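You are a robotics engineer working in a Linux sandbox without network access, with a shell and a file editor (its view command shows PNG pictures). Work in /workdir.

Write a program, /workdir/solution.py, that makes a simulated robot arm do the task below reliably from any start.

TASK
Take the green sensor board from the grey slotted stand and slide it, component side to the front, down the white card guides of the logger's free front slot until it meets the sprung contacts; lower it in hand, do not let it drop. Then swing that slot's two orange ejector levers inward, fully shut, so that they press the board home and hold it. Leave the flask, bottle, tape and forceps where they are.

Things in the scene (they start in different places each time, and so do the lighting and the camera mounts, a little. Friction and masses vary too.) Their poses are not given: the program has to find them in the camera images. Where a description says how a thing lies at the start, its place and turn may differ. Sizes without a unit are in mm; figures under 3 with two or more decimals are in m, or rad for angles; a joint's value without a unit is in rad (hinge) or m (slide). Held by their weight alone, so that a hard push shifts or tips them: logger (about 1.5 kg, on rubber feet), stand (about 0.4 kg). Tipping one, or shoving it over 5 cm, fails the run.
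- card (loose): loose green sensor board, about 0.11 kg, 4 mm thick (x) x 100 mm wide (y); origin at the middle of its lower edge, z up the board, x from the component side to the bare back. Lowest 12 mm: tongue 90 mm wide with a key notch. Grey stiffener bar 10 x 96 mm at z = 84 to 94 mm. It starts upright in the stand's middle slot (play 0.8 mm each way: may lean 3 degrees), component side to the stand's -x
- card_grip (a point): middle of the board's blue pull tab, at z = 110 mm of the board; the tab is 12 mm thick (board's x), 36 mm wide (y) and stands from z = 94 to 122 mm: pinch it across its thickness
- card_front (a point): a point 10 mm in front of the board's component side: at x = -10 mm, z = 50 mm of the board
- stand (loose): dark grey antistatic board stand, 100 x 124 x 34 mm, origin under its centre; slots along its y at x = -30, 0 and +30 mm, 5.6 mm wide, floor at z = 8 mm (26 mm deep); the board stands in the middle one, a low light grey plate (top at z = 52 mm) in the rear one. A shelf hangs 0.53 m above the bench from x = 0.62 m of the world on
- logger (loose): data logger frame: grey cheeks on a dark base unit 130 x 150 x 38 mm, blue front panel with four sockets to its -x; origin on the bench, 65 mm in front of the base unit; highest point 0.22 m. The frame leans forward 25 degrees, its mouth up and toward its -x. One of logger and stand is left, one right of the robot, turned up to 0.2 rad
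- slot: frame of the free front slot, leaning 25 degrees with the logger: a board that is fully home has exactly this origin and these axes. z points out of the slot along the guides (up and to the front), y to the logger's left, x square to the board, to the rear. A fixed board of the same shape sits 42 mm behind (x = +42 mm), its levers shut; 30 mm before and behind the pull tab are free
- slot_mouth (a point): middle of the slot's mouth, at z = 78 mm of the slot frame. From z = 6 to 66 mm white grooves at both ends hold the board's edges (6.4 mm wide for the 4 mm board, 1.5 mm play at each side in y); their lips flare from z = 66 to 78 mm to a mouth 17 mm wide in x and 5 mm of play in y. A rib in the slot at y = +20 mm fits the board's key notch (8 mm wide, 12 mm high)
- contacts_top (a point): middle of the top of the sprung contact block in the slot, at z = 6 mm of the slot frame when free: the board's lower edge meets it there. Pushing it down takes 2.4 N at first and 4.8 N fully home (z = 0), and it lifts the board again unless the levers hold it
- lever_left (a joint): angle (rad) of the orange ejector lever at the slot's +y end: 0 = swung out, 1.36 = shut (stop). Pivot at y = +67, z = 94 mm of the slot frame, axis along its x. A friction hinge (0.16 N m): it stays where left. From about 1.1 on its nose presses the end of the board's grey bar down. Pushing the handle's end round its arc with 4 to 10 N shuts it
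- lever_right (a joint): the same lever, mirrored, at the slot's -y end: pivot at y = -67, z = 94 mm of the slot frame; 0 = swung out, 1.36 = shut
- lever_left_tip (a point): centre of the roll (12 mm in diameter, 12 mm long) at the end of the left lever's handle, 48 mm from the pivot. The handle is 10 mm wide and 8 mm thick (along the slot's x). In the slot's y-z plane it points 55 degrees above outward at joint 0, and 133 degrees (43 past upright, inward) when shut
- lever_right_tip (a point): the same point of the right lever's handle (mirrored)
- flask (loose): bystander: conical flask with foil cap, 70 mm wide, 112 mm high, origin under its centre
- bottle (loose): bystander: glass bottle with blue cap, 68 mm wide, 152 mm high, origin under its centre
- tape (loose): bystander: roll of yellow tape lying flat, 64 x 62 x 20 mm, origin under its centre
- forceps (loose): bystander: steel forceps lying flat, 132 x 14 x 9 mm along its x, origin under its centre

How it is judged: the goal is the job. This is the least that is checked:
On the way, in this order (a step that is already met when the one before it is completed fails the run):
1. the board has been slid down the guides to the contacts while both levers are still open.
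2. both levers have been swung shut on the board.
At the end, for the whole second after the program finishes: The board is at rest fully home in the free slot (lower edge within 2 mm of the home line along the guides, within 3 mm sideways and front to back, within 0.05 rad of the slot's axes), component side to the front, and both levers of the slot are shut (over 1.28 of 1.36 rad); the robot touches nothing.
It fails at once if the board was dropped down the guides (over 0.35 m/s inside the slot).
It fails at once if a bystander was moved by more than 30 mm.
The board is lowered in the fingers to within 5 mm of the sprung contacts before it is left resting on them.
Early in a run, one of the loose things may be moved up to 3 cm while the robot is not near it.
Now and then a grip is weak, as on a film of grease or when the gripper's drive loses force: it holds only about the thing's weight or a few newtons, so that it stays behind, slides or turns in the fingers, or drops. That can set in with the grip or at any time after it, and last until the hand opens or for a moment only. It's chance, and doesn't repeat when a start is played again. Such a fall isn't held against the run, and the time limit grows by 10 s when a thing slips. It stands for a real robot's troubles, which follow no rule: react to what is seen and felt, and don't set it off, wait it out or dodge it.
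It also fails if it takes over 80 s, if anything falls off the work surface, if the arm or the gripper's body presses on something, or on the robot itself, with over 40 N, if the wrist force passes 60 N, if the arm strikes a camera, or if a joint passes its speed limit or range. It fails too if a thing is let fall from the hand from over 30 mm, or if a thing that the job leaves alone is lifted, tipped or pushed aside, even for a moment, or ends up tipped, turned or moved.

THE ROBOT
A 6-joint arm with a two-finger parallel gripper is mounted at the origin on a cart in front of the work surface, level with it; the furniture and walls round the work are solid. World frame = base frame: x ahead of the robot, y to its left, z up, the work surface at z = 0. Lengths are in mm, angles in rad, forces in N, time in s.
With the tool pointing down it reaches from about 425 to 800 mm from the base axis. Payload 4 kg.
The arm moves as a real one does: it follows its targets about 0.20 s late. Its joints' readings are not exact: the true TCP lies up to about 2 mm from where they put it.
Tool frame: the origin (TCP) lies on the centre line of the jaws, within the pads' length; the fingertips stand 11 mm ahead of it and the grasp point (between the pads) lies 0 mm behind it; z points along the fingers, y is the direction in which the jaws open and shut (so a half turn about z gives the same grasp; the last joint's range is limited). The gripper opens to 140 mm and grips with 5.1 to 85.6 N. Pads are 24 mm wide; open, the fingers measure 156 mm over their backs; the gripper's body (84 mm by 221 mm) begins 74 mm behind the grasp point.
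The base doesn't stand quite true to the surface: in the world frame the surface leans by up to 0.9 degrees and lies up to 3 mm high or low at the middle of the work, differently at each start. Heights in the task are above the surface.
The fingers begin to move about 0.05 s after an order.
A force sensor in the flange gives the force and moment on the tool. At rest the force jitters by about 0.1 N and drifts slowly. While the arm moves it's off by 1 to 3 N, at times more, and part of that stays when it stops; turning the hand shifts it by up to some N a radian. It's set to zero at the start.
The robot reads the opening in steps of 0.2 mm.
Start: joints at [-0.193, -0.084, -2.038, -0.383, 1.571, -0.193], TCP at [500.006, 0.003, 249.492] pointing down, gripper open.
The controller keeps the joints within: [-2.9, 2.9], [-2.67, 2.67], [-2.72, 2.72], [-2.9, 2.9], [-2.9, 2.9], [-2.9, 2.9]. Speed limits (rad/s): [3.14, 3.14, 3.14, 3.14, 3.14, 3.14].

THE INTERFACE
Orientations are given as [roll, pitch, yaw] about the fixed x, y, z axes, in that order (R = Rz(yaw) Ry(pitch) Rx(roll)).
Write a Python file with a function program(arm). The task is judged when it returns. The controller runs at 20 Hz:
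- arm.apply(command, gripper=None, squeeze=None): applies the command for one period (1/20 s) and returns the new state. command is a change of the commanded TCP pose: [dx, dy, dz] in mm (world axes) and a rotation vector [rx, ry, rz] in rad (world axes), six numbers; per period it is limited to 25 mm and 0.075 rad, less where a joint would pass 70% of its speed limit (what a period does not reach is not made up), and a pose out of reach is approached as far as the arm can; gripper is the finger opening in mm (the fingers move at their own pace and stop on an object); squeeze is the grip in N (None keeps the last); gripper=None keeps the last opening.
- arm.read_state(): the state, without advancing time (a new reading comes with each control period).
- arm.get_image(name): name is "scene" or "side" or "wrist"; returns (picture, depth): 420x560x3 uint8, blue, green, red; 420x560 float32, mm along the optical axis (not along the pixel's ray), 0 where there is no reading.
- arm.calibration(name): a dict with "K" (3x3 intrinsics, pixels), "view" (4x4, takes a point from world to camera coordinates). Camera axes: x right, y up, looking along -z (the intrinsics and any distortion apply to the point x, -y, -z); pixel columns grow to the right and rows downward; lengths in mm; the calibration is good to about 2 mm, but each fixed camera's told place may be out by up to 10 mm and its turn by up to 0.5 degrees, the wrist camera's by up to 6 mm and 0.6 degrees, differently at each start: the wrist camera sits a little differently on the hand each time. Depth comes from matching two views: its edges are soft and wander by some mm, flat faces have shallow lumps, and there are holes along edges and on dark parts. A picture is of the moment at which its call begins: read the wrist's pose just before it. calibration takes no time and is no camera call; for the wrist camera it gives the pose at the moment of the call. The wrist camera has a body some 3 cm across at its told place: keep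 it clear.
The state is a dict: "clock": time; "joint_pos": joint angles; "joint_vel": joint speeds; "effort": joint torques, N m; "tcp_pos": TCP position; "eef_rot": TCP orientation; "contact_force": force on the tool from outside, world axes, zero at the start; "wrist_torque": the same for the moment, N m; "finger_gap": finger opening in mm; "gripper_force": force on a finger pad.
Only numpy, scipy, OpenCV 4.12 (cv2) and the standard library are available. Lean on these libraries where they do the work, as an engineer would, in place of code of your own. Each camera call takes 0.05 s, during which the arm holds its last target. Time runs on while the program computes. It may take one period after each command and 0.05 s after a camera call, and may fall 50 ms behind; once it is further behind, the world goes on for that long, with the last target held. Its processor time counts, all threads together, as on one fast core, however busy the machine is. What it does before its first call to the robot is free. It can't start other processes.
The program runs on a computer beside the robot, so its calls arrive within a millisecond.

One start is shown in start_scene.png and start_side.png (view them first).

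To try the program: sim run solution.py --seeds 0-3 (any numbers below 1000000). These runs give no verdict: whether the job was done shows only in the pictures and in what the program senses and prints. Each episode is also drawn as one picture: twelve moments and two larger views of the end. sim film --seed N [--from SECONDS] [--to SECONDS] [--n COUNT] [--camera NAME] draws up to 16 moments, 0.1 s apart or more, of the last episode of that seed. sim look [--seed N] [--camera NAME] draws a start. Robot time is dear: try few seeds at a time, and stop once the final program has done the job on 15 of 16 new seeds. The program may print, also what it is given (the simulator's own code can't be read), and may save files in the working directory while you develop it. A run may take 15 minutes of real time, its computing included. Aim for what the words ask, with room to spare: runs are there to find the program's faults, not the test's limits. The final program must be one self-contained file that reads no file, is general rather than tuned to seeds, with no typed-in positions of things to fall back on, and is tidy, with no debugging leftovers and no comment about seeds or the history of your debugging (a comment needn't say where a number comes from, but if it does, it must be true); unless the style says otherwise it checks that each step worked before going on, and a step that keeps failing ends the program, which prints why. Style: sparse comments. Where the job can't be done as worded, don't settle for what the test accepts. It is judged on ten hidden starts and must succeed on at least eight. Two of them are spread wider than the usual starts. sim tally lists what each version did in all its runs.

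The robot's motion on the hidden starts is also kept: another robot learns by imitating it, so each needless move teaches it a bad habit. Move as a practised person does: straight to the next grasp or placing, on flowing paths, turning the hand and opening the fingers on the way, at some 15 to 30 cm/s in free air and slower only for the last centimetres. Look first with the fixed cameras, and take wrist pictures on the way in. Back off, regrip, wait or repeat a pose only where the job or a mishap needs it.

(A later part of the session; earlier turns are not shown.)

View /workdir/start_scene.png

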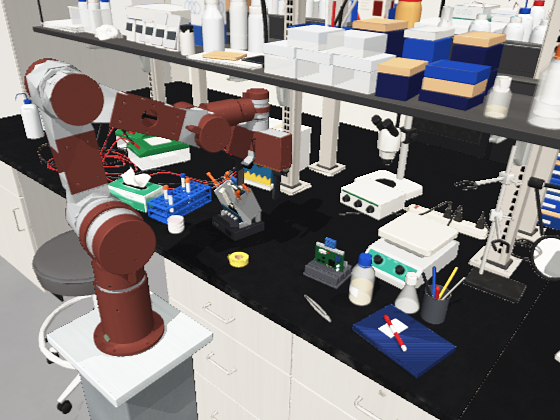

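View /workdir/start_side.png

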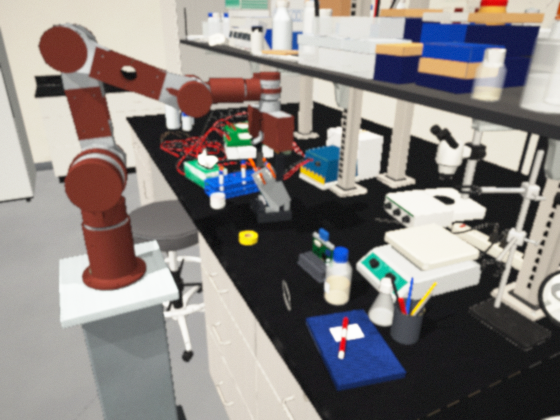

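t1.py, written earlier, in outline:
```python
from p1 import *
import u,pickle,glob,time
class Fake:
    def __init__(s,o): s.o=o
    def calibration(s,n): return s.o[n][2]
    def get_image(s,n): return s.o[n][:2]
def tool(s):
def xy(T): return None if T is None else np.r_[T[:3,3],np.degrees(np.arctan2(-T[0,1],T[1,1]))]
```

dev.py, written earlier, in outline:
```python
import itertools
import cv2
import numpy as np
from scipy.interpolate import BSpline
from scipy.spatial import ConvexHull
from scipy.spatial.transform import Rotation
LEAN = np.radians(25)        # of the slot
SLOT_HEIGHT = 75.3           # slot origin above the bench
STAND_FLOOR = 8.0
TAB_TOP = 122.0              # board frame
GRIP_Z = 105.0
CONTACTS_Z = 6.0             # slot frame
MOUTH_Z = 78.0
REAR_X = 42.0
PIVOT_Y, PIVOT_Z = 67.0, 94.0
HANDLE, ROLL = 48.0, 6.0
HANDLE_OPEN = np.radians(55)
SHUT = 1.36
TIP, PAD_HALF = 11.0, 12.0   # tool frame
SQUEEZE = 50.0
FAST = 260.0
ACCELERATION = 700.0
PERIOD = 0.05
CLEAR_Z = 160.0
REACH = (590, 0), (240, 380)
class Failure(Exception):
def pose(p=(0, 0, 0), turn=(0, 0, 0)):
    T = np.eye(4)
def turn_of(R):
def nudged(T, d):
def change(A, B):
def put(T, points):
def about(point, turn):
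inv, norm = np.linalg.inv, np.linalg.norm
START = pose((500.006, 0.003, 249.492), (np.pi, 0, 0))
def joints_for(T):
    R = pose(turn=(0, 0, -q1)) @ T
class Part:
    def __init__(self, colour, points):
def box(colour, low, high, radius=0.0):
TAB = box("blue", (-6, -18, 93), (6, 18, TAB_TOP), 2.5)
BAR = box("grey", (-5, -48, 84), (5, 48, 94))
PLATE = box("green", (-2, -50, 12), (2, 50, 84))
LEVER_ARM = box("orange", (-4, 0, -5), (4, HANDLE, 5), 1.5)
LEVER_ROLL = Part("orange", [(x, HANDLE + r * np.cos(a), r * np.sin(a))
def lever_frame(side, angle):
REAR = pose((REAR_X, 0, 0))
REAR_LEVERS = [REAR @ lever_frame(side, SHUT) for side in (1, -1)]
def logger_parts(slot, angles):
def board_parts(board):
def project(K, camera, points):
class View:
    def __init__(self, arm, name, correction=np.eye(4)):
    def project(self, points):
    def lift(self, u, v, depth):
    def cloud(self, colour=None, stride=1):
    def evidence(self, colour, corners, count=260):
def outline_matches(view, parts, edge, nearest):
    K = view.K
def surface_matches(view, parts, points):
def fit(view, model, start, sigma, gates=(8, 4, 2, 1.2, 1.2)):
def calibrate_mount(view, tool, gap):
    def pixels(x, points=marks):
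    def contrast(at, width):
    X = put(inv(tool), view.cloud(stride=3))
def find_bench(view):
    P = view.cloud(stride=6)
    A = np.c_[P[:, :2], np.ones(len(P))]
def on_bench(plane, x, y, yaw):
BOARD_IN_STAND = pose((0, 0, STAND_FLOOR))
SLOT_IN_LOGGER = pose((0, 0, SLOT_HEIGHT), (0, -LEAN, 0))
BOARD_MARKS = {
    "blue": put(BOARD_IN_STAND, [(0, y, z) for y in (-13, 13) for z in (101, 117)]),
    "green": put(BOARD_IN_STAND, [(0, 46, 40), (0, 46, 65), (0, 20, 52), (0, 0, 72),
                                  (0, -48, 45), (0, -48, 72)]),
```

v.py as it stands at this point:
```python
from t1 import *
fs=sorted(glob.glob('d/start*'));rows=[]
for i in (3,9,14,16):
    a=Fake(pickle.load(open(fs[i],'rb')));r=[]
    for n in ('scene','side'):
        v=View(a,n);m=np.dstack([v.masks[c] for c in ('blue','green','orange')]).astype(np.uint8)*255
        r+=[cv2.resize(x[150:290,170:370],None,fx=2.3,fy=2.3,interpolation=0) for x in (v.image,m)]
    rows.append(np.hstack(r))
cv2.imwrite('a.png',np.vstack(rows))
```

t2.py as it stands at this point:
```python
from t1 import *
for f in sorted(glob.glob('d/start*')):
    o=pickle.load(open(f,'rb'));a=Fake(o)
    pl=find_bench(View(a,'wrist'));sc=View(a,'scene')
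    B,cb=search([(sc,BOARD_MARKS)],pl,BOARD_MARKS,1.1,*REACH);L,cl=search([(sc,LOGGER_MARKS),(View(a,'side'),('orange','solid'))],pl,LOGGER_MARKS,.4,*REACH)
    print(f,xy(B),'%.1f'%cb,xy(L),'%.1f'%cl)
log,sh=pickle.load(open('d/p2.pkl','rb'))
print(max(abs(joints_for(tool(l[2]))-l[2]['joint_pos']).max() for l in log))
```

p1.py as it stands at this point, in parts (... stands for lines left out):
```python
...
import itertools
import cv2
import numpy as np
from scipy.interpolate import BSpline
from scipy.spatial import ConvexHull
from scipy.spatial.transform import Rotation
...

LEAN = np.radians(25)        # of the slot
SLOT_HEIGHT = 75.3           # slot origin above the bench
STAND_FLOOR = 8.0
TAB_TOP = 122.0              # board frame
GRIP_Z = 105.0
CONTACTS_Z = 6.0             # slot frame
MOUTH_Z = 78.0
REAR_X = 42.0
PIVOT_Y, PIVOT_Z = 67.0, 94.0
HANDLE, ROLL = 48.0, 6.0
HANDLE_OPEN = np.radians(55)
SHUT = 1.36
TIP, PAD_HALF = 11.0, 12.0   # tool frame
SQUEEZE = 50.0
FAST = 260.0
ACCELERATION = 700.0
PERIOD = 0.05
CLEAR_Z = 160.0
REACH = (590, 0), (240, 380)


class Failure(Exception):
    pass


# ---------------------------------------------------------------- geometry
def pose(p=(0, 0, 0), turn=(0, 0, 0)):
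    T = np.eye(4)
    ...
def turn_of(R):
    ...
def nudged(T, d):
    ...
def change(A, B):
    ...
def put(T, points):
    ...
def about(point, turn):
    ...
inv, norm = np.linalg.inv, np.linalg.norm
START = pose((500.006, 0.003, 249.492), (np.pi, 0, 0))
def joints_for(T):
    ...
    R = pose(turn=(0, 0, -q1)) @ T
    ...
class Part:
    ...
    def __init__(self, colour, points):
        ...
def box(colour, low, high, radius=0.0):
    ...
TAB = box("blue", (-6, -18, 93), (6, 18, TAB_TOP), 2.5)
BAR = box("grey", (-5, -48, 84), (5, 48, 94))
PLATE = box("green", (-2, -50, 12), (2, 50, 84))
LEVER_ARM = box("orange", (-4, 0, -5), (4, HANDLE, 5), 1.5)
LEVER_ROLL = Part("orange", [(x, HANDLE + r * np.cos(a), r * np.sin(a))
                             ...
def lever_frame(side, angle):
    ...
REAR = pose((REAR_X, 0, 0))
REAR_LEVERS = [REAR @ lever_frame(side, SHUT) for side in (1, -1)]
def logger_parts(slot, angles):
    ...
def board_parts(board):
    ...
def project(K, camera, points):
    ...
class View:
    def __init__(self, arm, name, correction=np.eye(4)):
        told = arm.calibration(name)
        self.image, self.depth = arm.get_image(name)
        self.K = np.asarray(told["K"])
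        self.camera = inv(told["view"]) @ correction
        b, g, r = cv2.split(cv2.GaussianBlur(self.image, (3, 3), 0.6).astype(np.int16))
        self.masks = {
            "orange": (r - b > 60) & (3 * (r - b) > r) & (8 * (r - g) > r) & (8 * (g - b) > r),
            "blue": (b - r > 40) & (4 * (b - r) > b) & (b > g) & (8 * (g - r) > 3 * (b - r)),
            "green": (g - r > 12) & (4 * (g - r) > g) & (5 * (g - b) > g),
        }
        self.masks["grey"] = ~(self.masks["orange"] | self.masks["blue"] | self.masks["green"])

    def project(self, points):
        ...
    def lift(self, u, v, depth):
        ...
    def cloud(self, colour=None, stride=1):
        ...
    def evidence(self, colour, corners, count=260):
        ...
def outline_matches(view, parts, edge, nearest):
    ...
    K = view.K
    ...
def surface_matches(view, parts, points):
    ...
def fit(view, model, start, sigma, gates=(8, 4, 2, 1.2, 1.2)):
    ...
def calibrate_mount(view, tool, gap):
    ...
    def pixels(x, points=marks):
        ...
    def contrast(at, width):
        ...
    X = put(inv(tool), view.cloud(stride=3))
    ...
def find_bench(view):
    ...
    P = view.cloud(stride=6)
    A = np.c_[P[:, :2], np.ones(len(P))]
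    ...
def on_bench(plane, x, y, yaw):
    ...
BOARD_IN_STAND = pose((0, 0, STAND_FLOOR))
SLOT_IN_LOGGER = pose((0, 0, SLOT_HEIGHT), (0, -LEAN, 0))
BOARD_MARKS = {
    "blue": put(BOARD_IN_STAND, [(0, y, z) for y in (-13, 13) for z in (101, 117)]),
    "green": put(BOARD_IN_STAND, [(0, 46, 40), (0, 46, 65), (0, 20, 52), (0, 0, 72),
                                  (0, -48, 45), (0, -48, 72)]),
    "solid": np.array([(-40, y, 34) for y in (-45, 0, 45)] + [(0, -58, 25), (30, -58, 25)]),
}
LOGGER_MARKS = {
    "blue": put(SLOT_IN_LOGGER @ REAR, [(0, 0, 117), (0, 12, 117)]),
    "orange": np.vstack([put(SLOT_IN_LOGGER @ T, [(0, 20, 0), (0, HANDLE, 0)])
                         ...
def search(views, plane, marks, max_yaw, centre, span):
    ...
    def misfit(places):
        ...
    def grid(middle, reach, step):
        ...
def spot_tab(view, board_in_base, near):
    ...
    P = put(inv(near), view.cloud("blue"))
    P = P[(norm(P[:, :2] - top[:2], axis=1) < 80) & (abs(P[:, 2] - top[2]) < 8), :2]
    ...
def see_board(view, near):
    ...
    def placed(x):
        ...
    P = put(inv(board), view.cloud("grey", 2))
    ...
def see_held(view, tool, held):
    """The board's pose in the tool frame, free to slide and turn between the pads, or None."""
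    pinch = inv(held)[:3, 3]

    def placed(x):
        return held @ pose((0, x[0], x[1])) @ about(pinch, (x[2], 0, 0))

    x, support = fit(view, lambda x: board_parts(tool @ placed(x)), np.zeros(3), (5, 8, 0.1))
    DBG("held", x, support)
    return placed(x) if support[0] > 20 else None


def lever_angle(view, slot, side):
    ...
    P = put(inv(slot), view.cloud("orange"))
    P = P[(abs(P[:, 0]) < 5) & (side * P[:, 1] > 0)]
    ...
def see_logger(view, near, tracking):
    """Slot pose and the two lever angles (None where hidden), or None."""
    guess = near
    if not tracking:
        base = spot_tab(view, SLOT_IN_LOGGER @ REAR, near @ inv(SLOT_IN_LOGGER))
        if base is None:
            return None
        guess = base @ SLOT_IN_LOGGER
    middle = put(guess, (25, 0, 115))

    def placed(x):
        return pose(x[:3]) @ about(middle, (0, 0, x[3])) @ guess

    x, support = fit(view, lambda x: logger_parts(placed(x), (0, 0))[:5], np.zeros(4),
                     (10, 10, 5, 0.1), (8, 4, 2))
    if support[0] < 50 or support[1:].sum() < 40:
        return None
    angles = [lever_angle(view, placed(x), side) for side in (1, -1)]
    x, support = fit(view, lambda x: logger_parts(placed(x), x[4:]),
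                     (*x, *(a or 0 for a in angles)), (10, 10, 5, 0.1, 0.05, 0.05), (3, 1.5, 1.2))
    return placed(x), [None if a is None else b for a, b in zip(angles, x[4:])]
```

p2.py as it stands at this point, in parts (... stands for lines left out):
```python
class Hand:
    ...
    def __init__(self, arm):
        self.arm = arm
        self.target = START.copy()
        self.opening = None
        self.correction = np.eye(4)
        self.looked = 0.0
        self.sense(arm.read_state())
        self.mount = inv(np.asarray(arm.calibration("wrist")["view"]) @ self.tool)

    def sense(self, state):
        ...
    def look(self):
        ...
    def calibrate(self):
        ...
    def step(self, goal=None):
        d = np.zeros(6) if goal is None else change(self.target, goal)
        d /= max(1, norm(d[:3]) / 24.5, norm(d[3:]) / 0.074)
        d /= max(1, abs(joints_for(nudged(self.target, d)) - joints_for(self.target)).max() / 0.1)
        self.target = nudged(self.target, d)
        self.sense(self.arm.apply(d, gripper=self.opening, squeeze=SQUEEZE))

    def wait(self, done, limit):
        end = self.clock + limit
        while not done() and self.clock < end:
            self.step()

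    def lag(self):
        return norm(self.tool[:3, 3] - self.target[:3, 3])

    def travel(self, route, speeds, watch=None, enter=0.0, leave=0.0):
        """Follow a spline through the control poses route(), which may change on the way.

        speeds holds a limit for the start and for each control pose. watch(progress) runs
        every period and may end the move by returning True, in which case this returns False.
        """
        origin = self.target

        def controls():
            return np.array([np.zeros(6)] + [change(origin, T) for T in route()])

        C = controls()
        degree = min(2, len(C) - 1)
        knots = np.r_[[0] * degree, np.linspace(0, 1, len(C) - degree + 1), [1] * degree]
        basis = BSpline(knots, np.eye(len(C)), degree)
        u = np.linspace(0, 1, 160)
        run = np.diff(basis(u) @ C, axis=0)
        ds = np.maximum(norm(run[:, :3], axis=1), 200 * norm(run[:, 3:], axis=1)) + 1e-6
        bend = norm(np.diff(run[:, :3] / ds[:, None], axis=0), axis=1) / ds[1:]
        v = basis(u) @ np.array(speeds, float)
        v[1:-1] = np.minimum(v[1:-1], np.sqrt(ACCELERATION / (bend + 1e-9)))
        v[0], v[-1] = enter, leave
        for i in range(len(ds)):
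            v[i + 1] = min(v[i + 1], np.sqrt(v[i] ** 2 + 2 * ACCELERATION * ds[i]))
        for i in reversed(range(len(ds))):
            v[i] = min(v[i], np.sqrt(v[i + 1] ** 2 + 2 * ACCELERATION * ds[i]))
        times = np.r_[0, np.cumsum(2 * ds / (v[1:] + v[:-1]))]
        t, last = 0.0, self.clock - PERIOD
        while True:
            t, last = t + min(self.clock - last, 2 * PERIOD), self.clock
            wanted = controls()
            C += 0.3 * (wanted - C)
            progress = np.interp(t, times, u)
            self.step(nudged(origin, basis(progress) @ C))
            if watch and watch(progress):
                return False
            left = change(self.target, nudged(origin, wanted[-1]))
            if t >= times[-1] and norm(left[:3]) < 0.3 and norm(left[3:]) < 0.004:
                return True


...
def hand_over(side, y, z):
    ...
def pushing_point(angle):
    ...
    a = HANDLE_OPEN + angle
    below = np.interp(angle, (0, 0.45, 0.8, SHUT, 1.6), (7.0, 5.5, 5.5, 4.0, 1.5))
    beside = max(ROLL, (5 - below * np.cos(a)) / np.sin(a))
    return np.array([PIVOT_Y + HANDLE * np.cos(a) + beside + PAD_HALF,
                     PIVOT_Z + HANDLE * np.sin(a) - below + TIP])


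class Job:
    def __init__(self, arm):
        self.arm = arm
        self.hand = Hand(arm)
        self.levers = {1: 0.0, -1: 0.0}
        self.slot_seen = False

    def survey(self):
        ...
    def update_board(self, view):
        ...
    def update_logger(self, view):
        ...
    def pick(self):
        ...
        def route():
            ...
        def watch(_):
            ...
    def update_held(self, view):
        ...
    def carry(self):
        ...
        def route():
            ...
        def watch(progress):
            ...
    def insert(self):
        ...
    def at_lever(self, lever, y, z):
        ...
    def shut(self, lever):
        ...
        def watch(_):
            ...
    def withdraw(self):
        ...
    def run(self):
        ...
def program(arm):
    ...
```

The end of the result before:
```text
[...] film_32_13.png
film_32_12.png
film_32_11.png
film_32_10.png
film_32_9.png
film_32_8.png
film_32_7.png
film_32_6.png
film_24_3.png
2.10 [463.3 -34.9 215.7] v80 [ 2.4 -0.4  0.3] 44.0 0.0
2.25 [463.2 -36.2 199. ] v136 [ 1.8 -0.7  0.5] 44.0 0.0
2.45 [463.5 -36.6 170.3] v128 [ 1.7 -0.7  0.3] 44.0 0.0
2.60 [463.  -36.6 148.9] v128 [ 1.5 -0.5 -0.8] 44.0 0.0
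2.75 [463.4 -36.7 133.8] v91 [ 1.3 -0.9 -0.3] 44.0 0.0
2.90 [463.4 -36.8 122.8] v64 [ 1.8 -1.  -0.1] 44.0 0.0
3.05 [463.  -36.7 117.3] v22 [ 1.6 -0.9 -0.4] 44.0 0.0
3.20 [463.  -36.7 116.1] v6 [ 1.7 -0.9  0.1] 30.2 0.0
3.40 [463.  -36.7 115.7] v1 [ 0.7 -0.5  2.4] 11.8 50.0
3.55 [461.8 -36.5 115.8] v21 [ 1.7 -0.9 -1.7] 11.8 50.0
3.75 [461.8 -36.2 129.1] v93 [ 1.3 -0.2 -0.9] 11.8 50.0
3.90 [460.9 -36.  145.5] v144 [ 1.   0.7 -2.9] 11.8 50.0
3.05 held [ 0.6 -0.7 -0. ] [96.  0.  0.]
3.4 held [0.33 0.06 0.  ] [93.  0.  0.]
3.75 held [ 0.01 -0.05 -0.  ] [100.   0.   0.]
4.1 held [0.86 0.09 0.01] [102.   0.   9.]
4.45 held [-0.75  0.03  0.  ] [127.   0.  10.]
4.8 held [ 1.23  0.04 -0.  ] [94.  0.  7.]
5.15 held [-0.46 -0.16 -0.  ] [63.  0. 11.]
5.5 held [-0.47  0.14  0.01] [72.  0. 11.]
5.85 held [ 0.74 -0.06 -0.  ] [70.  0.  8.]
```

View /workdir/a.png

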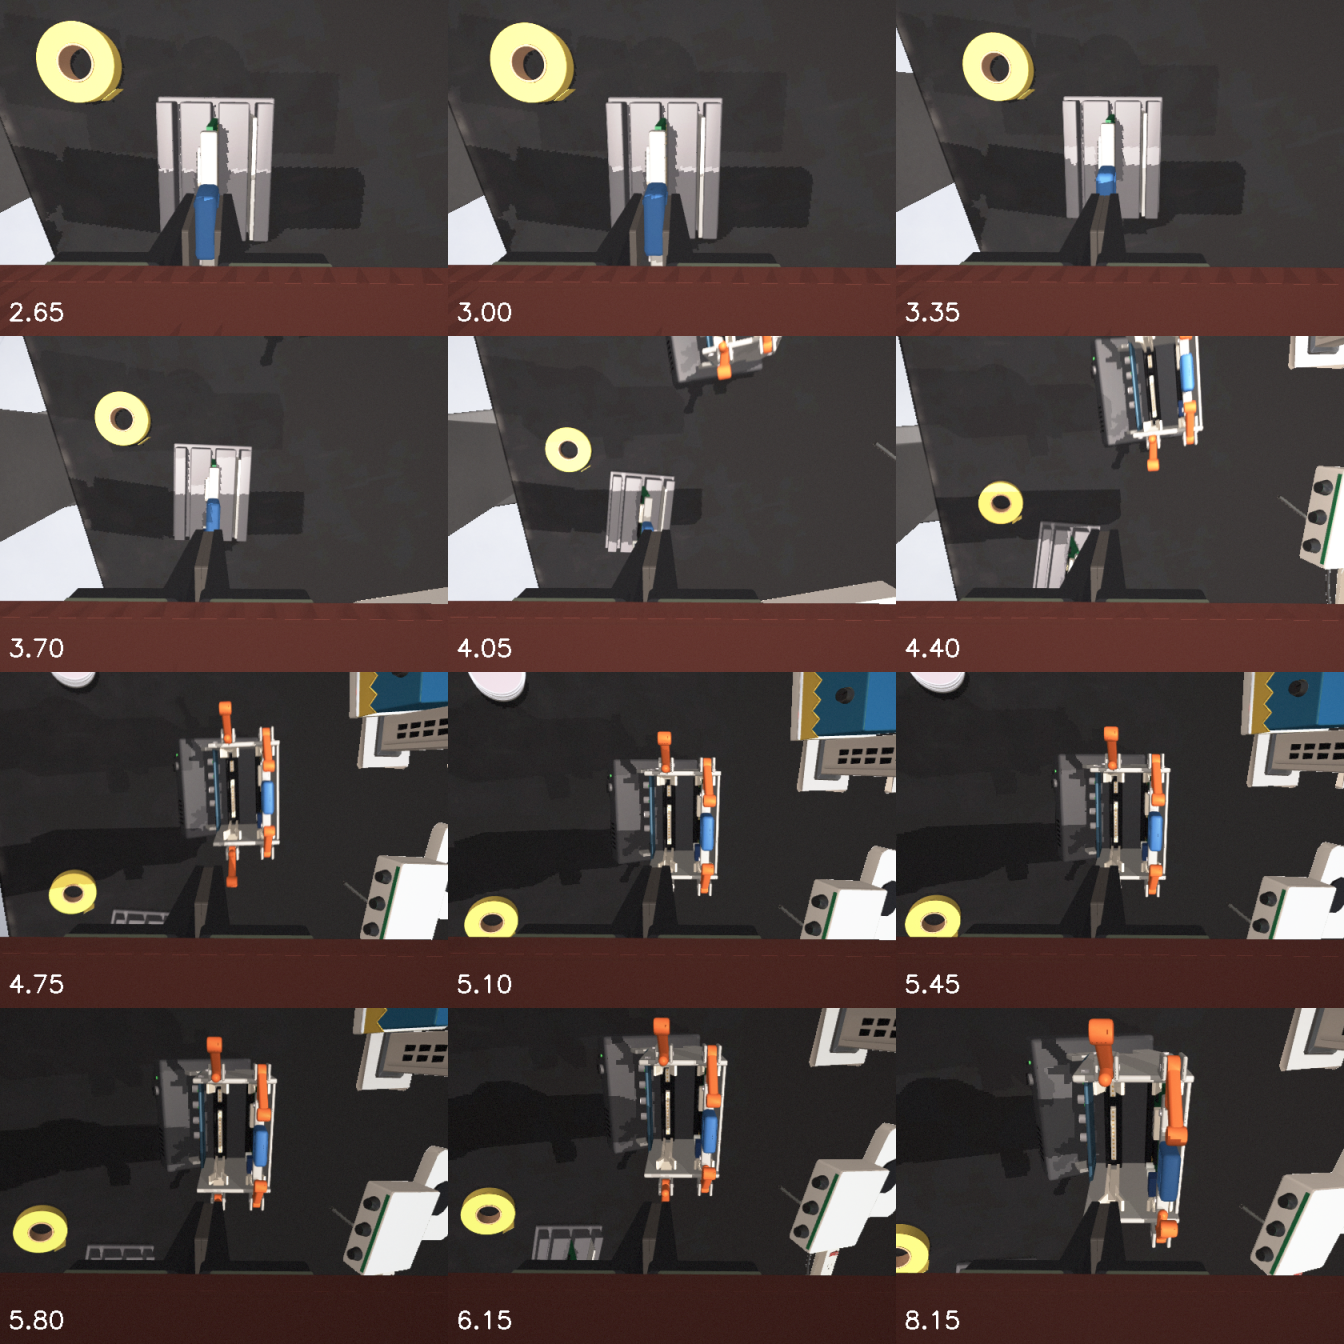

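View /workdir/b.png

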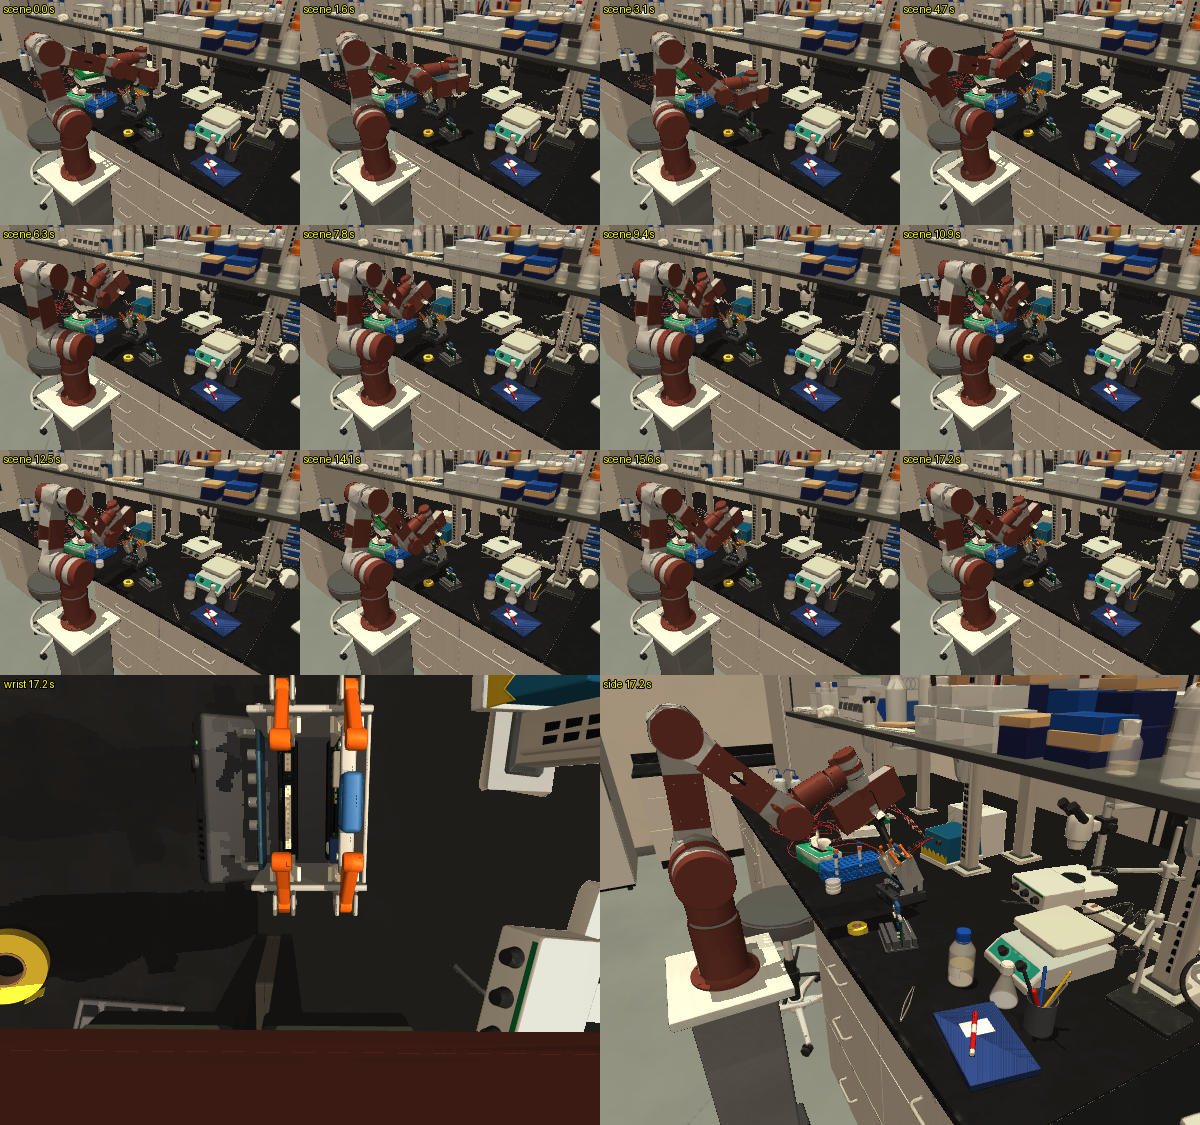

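```bash
cd /workdir; cat > v.py <<'E'
from t1 import *
from dev import hand_over
rows=[]
for key,idx in ((356177,(6,9,14)),(373886,(3,4,12)),(375016,(5,6,12))):
    L=pickle.load(open('d/run_%d.pkl'%key,'rb'));r=[]
    for i in idx:
        e=L['im'][i];v=View(Fake({'w':e[1:4]}),'w');m=np.dstack([v.masks[c] for c in ('blue','green','orange')]).astype(np.uint8)*255
        r+=[x[60:340,140:400] for x in (v.image,m)]
        print(key,e[4]['clock'],v.image[270:290,255:285:6].mean(0).round().tolist())
    rows.append(np.hstack(r))
cv2.imwrite('a.png',np.vstack(rows))
for x,y,yaw in ((530,143,.14),(532,102,-.19),(520,80,0),(568,-28,0),(545,0,0),(510,150,.2),(500,100,0)):
    S=on_bench(np.zeros(3),x,y,yaw)@SLOT_IN_LOGGER
    print(x,y,'axis %.2f'%min(joints_for(S@hand_over(1,0,z))[2] for z in range(110,270,10)),'levers %.2f'%min(joints_for(S@hand_over(1,yy,z))[2] for z in (140,165) for yy in range(-120,121,20)),'over %.2f'%min(joints_for(S@hand_over(1,yy,265))[2] for yy in range(-120,121,20)))
E
python3 v.py
```

View /workdir/a.png

```text
356177 1.8 [[73.0, 69.0, 70.0], [163.0, 162.0, 163.0], [169.0, 168.0, 169.0], [72.0, 68.0, 69.0], [71.0, 67.0, 68.0]]
356177 3.35 [[218.0, 151.0, 107.0], [245.0, 179.0, 119.0], [247.0, 183.0, 122.0], [247.0, 184.0, 123.0], [237.0, 166.0, 110.0]]
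356177 5.1 [[109.0, 70.0, 47.0], [131.0, 85.0, 55.0], [129.0, 83.0, 52.0], [128.0, 82.0, 51.0], [110.0, 72.0, 45.0]]
373886 0.45 [[47.0, 62.0, 66.0], [67.0, 79.0, 83.0], [68.0, 82.0, 87.0], [66.0, 84.0, 90.0], [104.0, 161.0, 170.0]]
373886 0.9 [[80.0, 78.0, 73.0], [85.0, 80.0, 80.0], [54.0, 52.0, 52.0], [39.0, 38.0, 39.0], [39.0, 37.0, 38.0]]
373886 4.45 [[81.0, 82.0, 83.0], [141.0, 92.0, 57.0], [142.0, 93.0, 59.0], [141.0, 93.0, 59.0], [140.0, 91.0, 57.0]]
375016 1.35 [[55.0, 53.0, 55.0], [77.0, 75.0, 79.0], [130.0, 130.0, 132.0], [177.0, 177.0, 181.0], [170.0, 169.0, 173.0]]
375016 1.8 [[89.0, 88.0, 91.0], [143.0, 142.0, 146.0], [138.0, 121.0, 109.0], [223.0, 216.0, 206.0], [252.0, 247.0, 242.0]]
375016 4.45 [[168.0, 112.0, 68.0], [166.0, 111.0, 67.0], [85.0, 90.0, 97.0], [54.0, 52.0, 52.0], [52.0, 50.0, 50.0]]
530 143 axis -2.61 levers -2.63 over -2.56
532 102 axis -2.58 levers -2.73 over -2.62
520 80 axis -2.68 levers -2.70 over -2.60
568 -28 axis -2.55 levers -2.55 over -2.51
545 0 axis -2.63 levers -2.63 over -2.56
510 150 axis -2.67 levers -2.67 over -2.59
500 100 axis -2.72 levers -2.76 over -2.63
```

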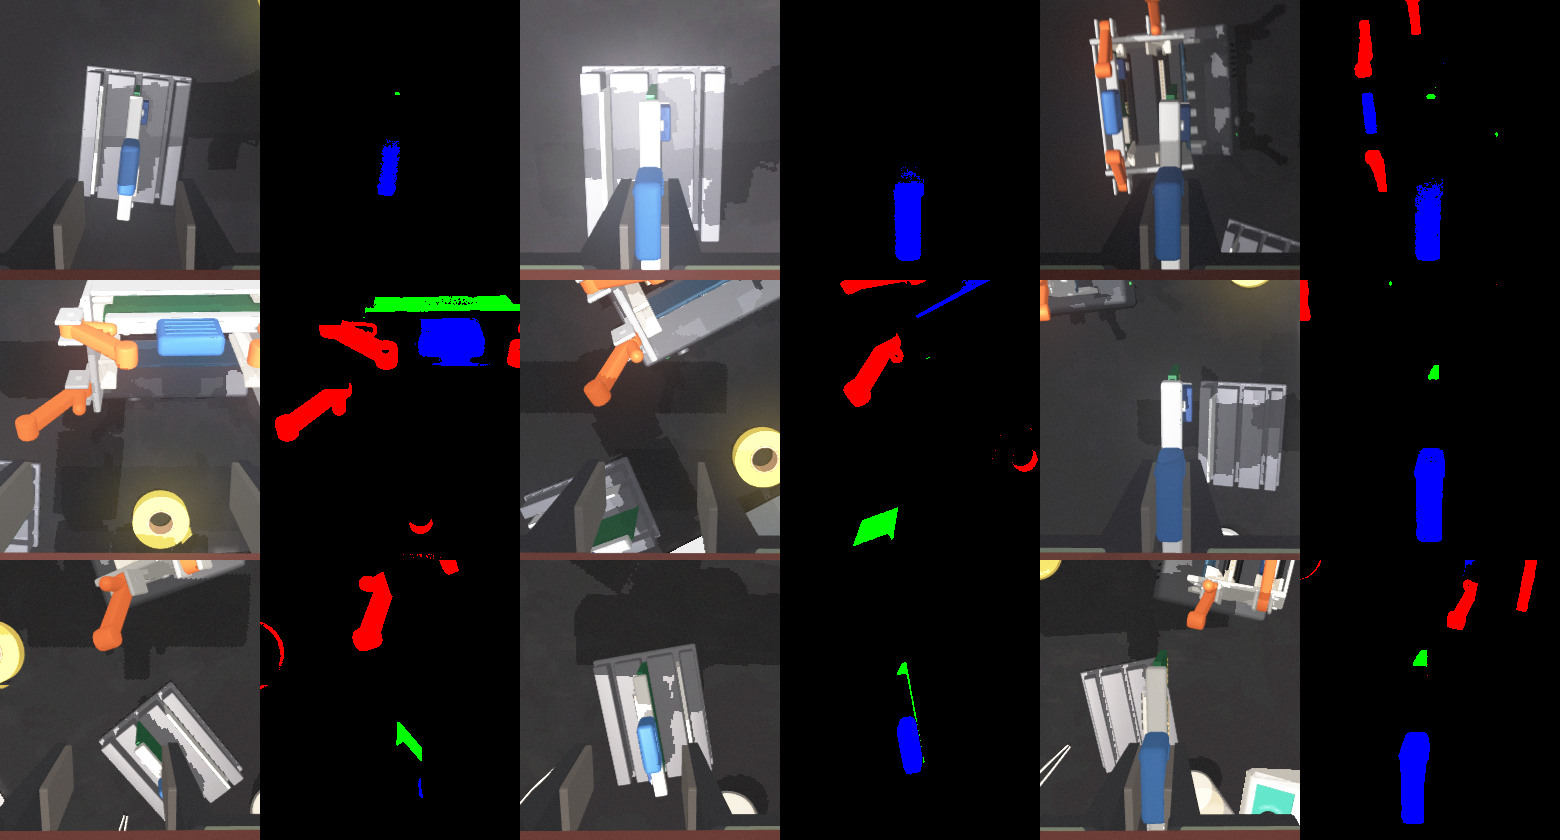

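```bash
cd /workdir; python3 - <<'E'
s=open('p1.py').read()
s=s.replace('''(b - r > 40) & (4 * (b - r) > b) & (b > g) & (8 * (g - r) > 3 * (b - r))''','''(b - r > 32) & (4 * (b - r) > b) & (b > g) & (4 * (g - r) > b - r)''')
s=s.replace('''(g - r > 12) & (4 * (g - r) > g) & (5 * (g - b) > g)''','''(g - r > 11) & (6 * (g - r) > g) & (8 * (g - b) > g)''')
s=s.replace('''SQUEEZE = 50.0
FAST = 260.0
ACCELERATION = 700.0
PERIOD = 0.05
CLEAR_Z = 160.0
REACH = (590, 0), (240, 380)
''','''SQUEEZE, FULL_SQUEEZE = 50.0, 85.0
FAST, ACCELERATION, PERIOD = 260.0, 700.0, 0.05
REACH = (590, 0), (240, 380)  # middle and half size of the bench area searched
''')
s=s.replace("MOUTH_Z = 78.0\n","MOUTH_Z = 78.0\nCLEAR_Z = 160.0              # a board's lower edge clears the open levers\n")
s=s.replace('''support[0] > 20 else None
''','''support[0] > 45 else None


def see_in_slot(view, slot):
    """Pose in the slot frame of a board that stands in the guides, or None."""
    P = put(inv(slot), view.cloud("blue"))
    P = P[(abs(P - (0, 0, 160)) < (16, 30, 48)).all(1)]
    if len(P) < 100:
        return None
    top = np.array([np.median(P[:, 0]), np.median(P[:, 1]), np.percentile(P[:, 2], 70)])

    def placed(x):
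        return pose(top + x[:3], (x[3], top[0] / TAB_TOP, 0)) @ pose((0, 0, -TAB_TOP))

    x, support = fit(view, lambda x: board_parts(slot @ placed(x))[:2], np.zeros(4),
                     (5, 5, 5, 0.02))
    DBG("seat", placed(x)[:3, 3], support)
    return placed(x) if support[0] > 45 else None
''')
s=s.replace('''    """Slot pose and the two lever angles (None where hidden), or None."""''','''    """Slot pose and lever angles (None where hidden), or None. tracking: near is almost right."""''')
open('p1.py','w').write(s)

s=open('p2.py').read()
s=s.replace("        self.opening = None\n","        self.opening, self.squeeze = None, SQUEEZE\n").replace("squeeze=SQUEEZE))","squeeze=self.squeeze))")
s=s.replace('''    def travel(''','''    def halt(self):
        self.step(self.tool)
        self.wait(lambda: self.lag() < 1.5, 0.5)

    def release(self, opening):
        self.opening, self.squeeze = opening, SQUEEZE
        self.wait(lambda: self.gap > opening - 6, 1.5)

    def travel(''')
s=s.replace('''in which case this returns False.
''','''as does a collision.
        Returns whether the end was reached.
''').replace("by returning True, as","by returning True, as")
s=s.replace('''            if watch and watch(progress):''','''            if t > 0.4 and norm(self.force) > 25:
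                self.halt()
                return False
            if watch and watch(progress):''')
s=s[:s.index("class Job:")]+'''def carry_route(start, slot):
    """Control poses for the board: out of the stand, over the levers, to above the slot."""
    above = slot @ pose((0, 0, CLEAR_Z))
    way = change(start, above) + (0, 0, 8, 0, 0, 0)
    distance = norm(way[:2])
    first = max(0.03, 1 - 220 / distance)
    second = 0.7 + 0.3 * first
    # Tilting early keeps the wrist from the shelf, tilting late keeps the elbow from its limit.
    early = np.interp(start[0, 3], (480, 580), (0.8 * first, 0.8))
    return [start @ pose((0, 0, 45)),
            start @ pose((0, 0, np.interp(distance, (190, 300), (135, 80)))),
            nudged(start, way * (first, first, 1, early, early, early)),
            nudged(start, way * (second, second, 1, 0.85, 0.85, 0.85)), above]


class Job:
    def __init__(self, arm):
        self.arm = arm
        self.hand = Hand(arm)
        self.bench = self.board = self.slot = self.held = None
        self.side = 1                    # the end of the board that the camera is over
        self.levers = {1: 0.0, -1: 0.0}
        self.board_seen = -np.inf
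        self.slot_seen = self.in_slot = self.slipped = False

    def survey(self):
        wrist = self.hand.calibrate()
        self.bench = find_bench(wrist)
        scene = View(self.arm, "scene")
        if not self.search_board(scene, 4.0):
            raise Failure("the board and its stand were not found")
        views = [(scene, LOGGER_MARKS), (View(self.arm, "side"), ("orange", "solid"))]
        logger, misfit = search(views, self.bench, LOGGER_MARKS, 0.4, *REACH)
        DBG("logger", logger[:3, 3], misfit)
        if misfit > 5.5:
            raise Failure("the logger was not found")
        self.slot = logger @ SLOT_IN_LOGGER
        self.side = 1 if logger[1, 3] > self.board[1, 3] else -1
        if self.wrist_turn() > (2.78 if self.update_board(wrist) else 2.6):
            self.side = -self.side

    def search_board(self, scene, limit):
        stand, misfit = search([(scene, BOARD_MARKS)], self.bench, BOARD_MARKS, 1.1, *REACH)
        DBG("stand", stand[:3, 3], misfit)
        self.board = stand @ BOARD_IN_STAND
        return misfit < limit

    def wrist_turn(self):
        return abs(joints_for(self.board @ hand_over(self.side, 0, GRIP_Z))[5])

    def update_board(self, view):
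        if self.in_slot:
            board = see_in_slot(view, self.slot)
            board = None if board is None else self.slot @ board
        else:
            board = see_board(view, self.board)
        DBG("board", XY(board))
        if board is not None:
            self.board, self.board_seen = board, self.hand.clock
        return board is not None

    def update_logger(self, view):
        """Returns the angles of the levers seen, by side."""
        found = (self.slot_seen and see_logger(view, self.slot, True)
                 or see_logger(view, self.slot, False))
        DBG("slot", found and XY(found[0]), found and found[1])
        if not found:
            return {}
        self.slot, self.slot_seen = found[0], True
        seen = {side: a for side, a in zip((1, -1), found[1]) if a is not None}
        self.levers.update(seen)
        return seen

    def update_held(self, view):
        held = see_held(view, view.tool, self.held)
        if held is not None:
            moved = change(inv(self.held), inv(held))
            self.slipped |= norm(moved[:3]) > 2.5 or norm(moved[3:]) > 0.03
            if self.slipped:
                self.held = held

    def holding(self):
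        """Whether the tab is between the pads; squeezes harder once the grip gives."""
        hand = self.hand
        self.slipped |= hand.grip < 0.5 * SQUEEZE
        if self.slipped:
            hand.squeeze = FULL_SQUEEZE
        return hand.gap > 8

    def height_in(self, frame, tool):
        return (inv(frame) @ tool @ self.held)[2, 3]

    def pick(self):
        hand = self.hand
        hand.opening = 26 if self.in_slot else 44
        offset = (inv(self.board) @ hand.target)[:3, 3]
        stages = [(z, speed) for z, speed in ((235, FAST), (GRIP_Z + 45, 150))
                  if offset[2] > z or norm(offset[:2]) > 12] + [(GRIP_Z, 50)]

        def watch(_):
            height = (inv(self.board) @ hand.tool)[2, 3]
            if height < GRIP_Z + 35:
                return False
            if hand.clock - hand.looked > (0.38 if self.board_seen == hand.looked else 0.28):
                self.update_board(hand.look())
            return (self.wrist_turn() > 2.87
                    or height < GRIP_Z + 70 and hand.clock - self.board_seen > 1.0)

        if not hand.travel(lambda: [self.board @ hand_over(self.side, 0, z) for z, _ in stages],
                           [stages[0][1]] + [speed for _, speed in stages], watch):
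            hand.halt()
            if self.wrist_turn() > 2.87:
                self.side = -self.side
            return "the hand could not get to the tab"
        hand.wait(lambda: hand.lag() < 2.5, 0.6)
        hand.opening = 0
        hand.wait(lambda: hand.gap < 13.5 and hand.grip > 0.6 * SQUEEZE, 0.6)
        self.held, self.slipped = inv(hand_over(self.side, 0, GRIP_Z)), False
        if not self.holding() or self.slipped or hand.gap > 13.5:
            return "the grip on the tab did not hold"
        return None

    def carry(self):
        hand = self.hand
        start = hand.target @ self.held

        def route():
            boards = carry_route(start, self.slot)
            return [T @ inv(self.held) for T in boards] + self.to_mouth()

        def slipping_in_stand():
            return self.slipped and self.height_in(start, hand.tool) < 20

        def watch(progress):
            if not self.holding() or slipping_in_stand():
                return True
            if hand.clock - hand.looked > 0.28:
                view = hand.look()
                self.update_held(view)
                if progress > 0.4:
                    self.update_logger(view)
            return slipping_in_stand() or progress > 0.72 and not self.slot_seen

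        hand.looked = hand.clock
        if hand.travel(route, (70, 120, FAST, FAST, FAST, 150, 90, 50), watch, leave=50):
            return None
        if not self.holding():
            hand.halt()
            return "the board slid out of the fingers"
        if slipping_in_stand():
            hand.step(start @ pose((0, 0, self.height_in(start, hand.tool) / 2)) @ inv(self.held))
            hand.travel(lambda: [start @ inv(self.held)], (80, 50))
            hand.wait(lambda: hand.lag() < 1.5, 0.4)
            return "the grip gave while lifting"
        hand.wait(lambda: hand.lag() < 3, 0.6)
        self.line_up()
        return None

    def to_mouth(self):
        return [self.slot @ pose((0, 0, MOUTH_Z + z)) @ inv(self.held) for z in (35, 10)]

    def line_up(self):
        """From a standstill above the logger: look, and bring the board to the mouth."""
        hand = self.hand
        view = hand.look()
        self.update_held(view)
        self.update_logger(view)
        if not self.slot_seen:
            raise Failure("the wrist camera does not show the logger's slot")
        above = self.slot @ pose((0, 0, self.height_in(self.slot, hand.target))) @ inv(self.held)
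        if not hand.travel(lambda: [above] + self.to_mouth(), (150, 120, 90, 50), leave=50):
            raise Failure("the way to the slot is blocked")

    def slide_down(self):
        """Lower the board along the guides, yielding sideways, until something stops it."""
        hand = self.hand
        z = self.height_in(self.slot, hand.target)
        give, free = np.zeros(2), [hand.force]
        while self.holding():
            depth = self.height_in(self.slot, hand.tool)
            if depth > MOUTH_Z + 2:
                free.append(hand.force)
            force = (hand.force - np.median(free, axis=0)) @ self.slot[:3, :3]
            give = np.clip(give + 0.08 * (force[:2] - np.clip(force[:2], -1.2, 1.2)), -6, 6)
            DBG("ins", z, depth, force, give)
            if force[2] > (2 if depth < CONTACTS_Z + 2 else 6) or norm(force) > 12 or z < 0:
                hand.step(self.slot @ pose((*give, depth)) @ inv(self.held))
                return
            if depth > 25 and hand.clock - hand.looked > (0.28 if self.slipped else 0.58):
                self.update_held(hand.look())
                z = self.height_in(self.slot, hand.target) - 2
            z -= PERIOD * np.interp(z, (CONTACTS_Z, 22, 50, 60), (14, 80, 80, 50))
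            hand.step(self.slot @ pose((*give, z)) @ inv(self.held))

    def insert(self):
        hand = self.hand
        for _ in range(3):
            self.slide_down()
            if not self.holding():
                hand.halt()
                return "the board slid out of the fingers"
            view = hand.look()
            self.update_held(view)
            if self.height_in(self.slot, view.tool) < CONTACTS_Z + 3:
                hand.release(26)
                return None
            print("The board stuck above the contacts; lining it up again.")
            hand.travel(lambda: self.to_mouth()[:1], (80, 120))
            hand.wait(lambda: hand.lag() < 3, 0.6)
            self.slipped = True
            self.line_up()
        raise Failure("the board keeps sticking in the guides")

    def find_board(self):
        """After a mishap: let go and look for the board in the slot and in the stand."""
        hand = self.hand
        self.in_slot = self.slot_seen and norm((inv(self.slot) @ hand.tool)[:2, 3]) < 60
        hand.release(26 if self.in_slot else 44)
        if self.update_board(hand.look()):
            return
        if hand.target[2, 3] < 220:
            back = hand.target @ pose((0, 0, hand.target[2, 3] - 235))
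            hand.travel(lambda: [back], (150, FAST))
            if self.update_board(hand.look()):
                return
        if self.in_slot or not self.search_board(View(self.arm, "scene"), 2.5):
            raise Failure("the board has fallen and stands neither in the stand nor in the slot")

    def load(self):
        for _ in range(5):
            trouble = self.pick() or (None if self.in_slot else self.carry()) or self.insert()
            if not trouble:
                return
            print(f"Mishap: {trouble}.")
            self.find_board()
        raise Failure(f"{trouble}, again and again")

    def shut(self, lever):
        """Push a lever round its arc with the closed fingers; returns whether it got there."""
        hand = self.hand

        def at(y, z, upright):
            return (self.slot @ about((0, 0, z - TIP), (0, upright, 0))
                    @ hand_over(self.side, lever * y, z))

        # Close to the base the elbow's limit calls for a more upright hand.
        upright = next((a for a in np.arange(0, 0.3, 0.03)
                        if all(joints_for(at(y, 155, a))[2] > -2.62 for y in range(-120, 121, 60))),
                       0.3)
        _, y0, z0 = (inv(self.slot) @ hand.target)[:3, 3] * (1, lever, 1)
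        angle = max(self.levers[lever], 0) - 0.08
        y, z = pushing_point(angle)
        top = PIVOT_Z + HANDLE + ROLL + TIP + 6
        way = [(1.1 * y0, top, FAST)] if z0 < top else []
        way += [(mid, top, FAST) for mid in ((y0 + y) / 2, y - 10) if y0 < y - 30]
        way += [(y + 12, top, 150), (y + 12, z, 100), (y, z, 60)]

        def close_above_tab(_):
            if (inv(self.slot) @ hand.tool)[2, 3] > TAB_TOP + CONTACTS_Z + TIP + 4:
                hand.opening = 0

        if not hand.travel(lambda: [at(*p[:2], upright) for p in way],
                           [150] + [p[2] for p in way], close_above_tab, leave=45):
            return False
        zero = hand.force
        end = pushing_point(SHUT)
        while angle < SHUT + 0.22:
            angle += PERIOD * np.interp(angle, (0.3, 0.6, 1.0, 1.32), (1.0, 1.4, 1.4, 0.3))
            hand.step(at(*pushing_point(angle), upright))
            left = ((inv(self.slot) @ hand.tool)[1:3, 3] * (lever, 1) - end).sum() / np.sqrt(2)
            DBG("lever", angle, pushing_point(angle), left, (hand.force - zero) @ self.slot[:3, :3])
            if norm(hand.force - zero) > (14 if left < 0 else 19):
                break
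        hand.step(at(*pushing_point(angle - 0.15), upright))
        return left < 3

    def inspect(self):
        """Lift clear and look; returns whether both levers are seen shut on the board."""
        hand = self.hand
        here = hand.target
        _, y, z = (inv(self.slot) @ here)[:3, 3]
        shifts = [(0, 0.15 * y, 15), (0, 0.15 * y, 45), (0, -self.side * 62 - y, 205 - z)]
        hand.travel(lambda: [pose(self.slot[:3, :3] @ d) @ here for d in shifts],
                    (150, FAST, FAST, FAST))
        for _ in range(3):
            view = hand.look()
            levers, board = self.update_logger(view), see_in_slot(view, self.slot)
            if len(levers) == 2 and board is not None:
                break
            hand.wait(lambda: hand.lag() < 1, 0.3)
        else:
            raise Failure("the board and both levers cannot be made out in the slot")
        print(f"Levers at {levers[1]:.2f} and {levers[-1]:.2f} rad, "
              f"board {board[2, 3]:.1f} mm from home.")
        return min(levers.values()) > SHUT_ENOUGH and board[2, 3] < 2

    def latch(self):
        for _ in range(3):
            for lever in (self.side, -self.side):
                if self.levers[lever] <= SHUT_ENOUGH and not self.shut(lever):
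                    break
            if self.inspect():
                return
        raise Failure("the levers do not press the board home")


def program(arm):
    job = Job(arm)
    try:
        job.survey()
        job.load()
        job.latch()
    except Failure as failure:
        print(f"Stopped: {failure}.")
    else:
        print("Done.")
'''
open('p2.py','w').write(s)
E
sed -i 's/^SHUT = 1.36/SHUT, SHUT_ENOUGH = 1.36, 1.315/' p1.py
cat p1.py p2.py rec.py > dev.py; python3 t2.py | awk '{print}' | cut -c20- | head -30
cat > v.py <<'E'
from dev import *
rng=np.random.default_rng(0);out=[]
for i in range(400):
    s=rng.choice([-1,1]);lx,ly,sx,sy=rng.uniform(525,660),s*rng.uniform(0,240),rng.uniform(390,590),-s*rng.uniform(30,260)
    if abs(ly-sy)<190: continue
    S=on_bench(np.zeros(3),lx,ly,rng.uniform(-.25,.25))@SLOT_IN_LOGGER;B=on_bench(np.zeros(3),sx,sy,rng.uniform(-.7,.7))@BOARD_IN_STAND
    G=hand_over(s,0,GRIP_Z);P=[B@G]+[T@G for T in carry_route(B,S)+[S@pose((0,0,z)) for z in (113,88)]]
    C=np.array([change(P[0],T) for T in P]);k=np.r_[0,0,np.linspace(0,1,len(C)-1),1,1]
    Ts=[nudged(P[0],c) for c in BSpline(k,C,2)(np.linspace(0,1,70))]
    tips=np.array([put(S@T,(0,48,0)) for T in REAR_LEVERS+[lever_frame(q,a) for q in (1,-1) for a in (0,.2)]])
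    cl=min(norm(np.maximum(abs(put(inv(T@inv(G)),tips)-(0,0,47))-(5,50,47),0),axis=1).min()-6 for T in Ts)
    pts=np.array([(50*np.cos(a),50*np.sin(a),z) for a in np.arange(8)*np.pi/4 for z in (-200,-250,-300)]+[(0,y,-165) for y in (-111,111)])
    sh=min(np.maximum(620-put(T,pts)[:,0],525-put(T,pts)[:,2]).min() for T in Ts)
    out.append((min(joints_for(T)[2] for T in Ts),cl,sh,lx,ly,sx,sy))
o=np.array(out);np.set_printoptions(precision=2,suppress=True)
for j in range(3): print(o[np.argsort(o[:,j])[:3]])
E
python3 v.py
```

```text
[442.   -80.    -6.04  34.38] 0.6 [530.   148.    -8.34   6.88] 1.1
[498.   244.     3.62  13.75] 0.7 [ 534.   -196.     -0.54    0.  ] 0.9
[ 486.   -104.      8.08   -6.88] 0.3 [598.   216.     9.01  -6.88] 2.0
[526.   100.     1.36 -13.75] 0.7 [ 622.   -128.      1.99    6.88] 0.4
[ 394.   -172.      3.69   13.75] 0.2 [582.   224.     8.04  -6.88] 1.7
[470.   196.     2.56  20.63] 0.4 [554.   -96.    -1.8   -6.88] 0.4
[562.   172.     9.05  34.38] 0.4 [ 618.   -136.      8.2    -6.87] 0.9
[ 458.   -124.     -0.09   -6.87] 0.8 [526.   172.     3.97 -13.75] 1.0
[446.   204.     1.24   0.  ] 0.3 [ 534.   -188.      1.45    6.88] 0.7
[ 418.   -160.      6.44  -27.5 ] 1.2 [550.   152.     1.51   0.  ] 1.6
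[466.   180.     6.68  27.5 ] 0.9 [ 622.   -116.      7.68    0.  ] 0.3
[ 434.   -208.     -1.81  -20.63] 0.4 [566.   228.    -2.84  -6.88] 1.2
[ 526.   -200.     -2.62  -34.38] 0.6 [522.   208.     0.69  -6.88] 0.6
[462.   -36.     5.49  34.38] 1.1 [622.   120.     6.62  -0.  ] 2.2
[490.   172.     3.43 -27.5 ] 0.4 [642.   -36.     0.2   13.75] 1.3
[502.    48.     5.19  13.75] 0.4 [ 618.   -164.      2.56   -6.88] 0.4
[402.   192.     5.2  -13.75] 0.2 [566.   -36.     4.03  -6.88] 0.5
[438.   -96.     2.62  -6.88] 0.2 [530.    84.     2.13  -6.88] 1.9
[ 510.   -204.     -4.01   13.75] 1.1 [594.    12.    -2.14  -6.88] 1.2
[ 494.   -236.      0.47    6.87] 0.4 [550.   176.     7.34  -6.88] 0.8
[502.   -88.     0.38 -13.75] 0.3 [614.   168.    -1.57   0.  ] 2.2
-15
[[  -2.66   22.61   67.78  526.27  -70.26  470.15  253.2 ]
 [  -2.66   16.8    33.7   528.82  -29.83  524.12  178.85]
 [  -2.64   22.08  104.43  531.03   71.02  409.48 -188.26]]
[[  -2.42   10.28   14.42  531.83 -197.62  584.46   58.88]
 [  -2.58   10.95   20.11  540.81  -59.36  551.27  133.74]
 [  -2.3    11.05   15.25  550.96  235.99  582.34  -30.68]]
[[  -2.44   17.     -5.03  603.8    24.76  589.28 -180.45]
 [  -2.41   20.     -0.51  613.07   59.65  576.86 -131.13]
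 [  -2.59   15.82    2.95  527.05 -165.19  587.94   51.07]]
```

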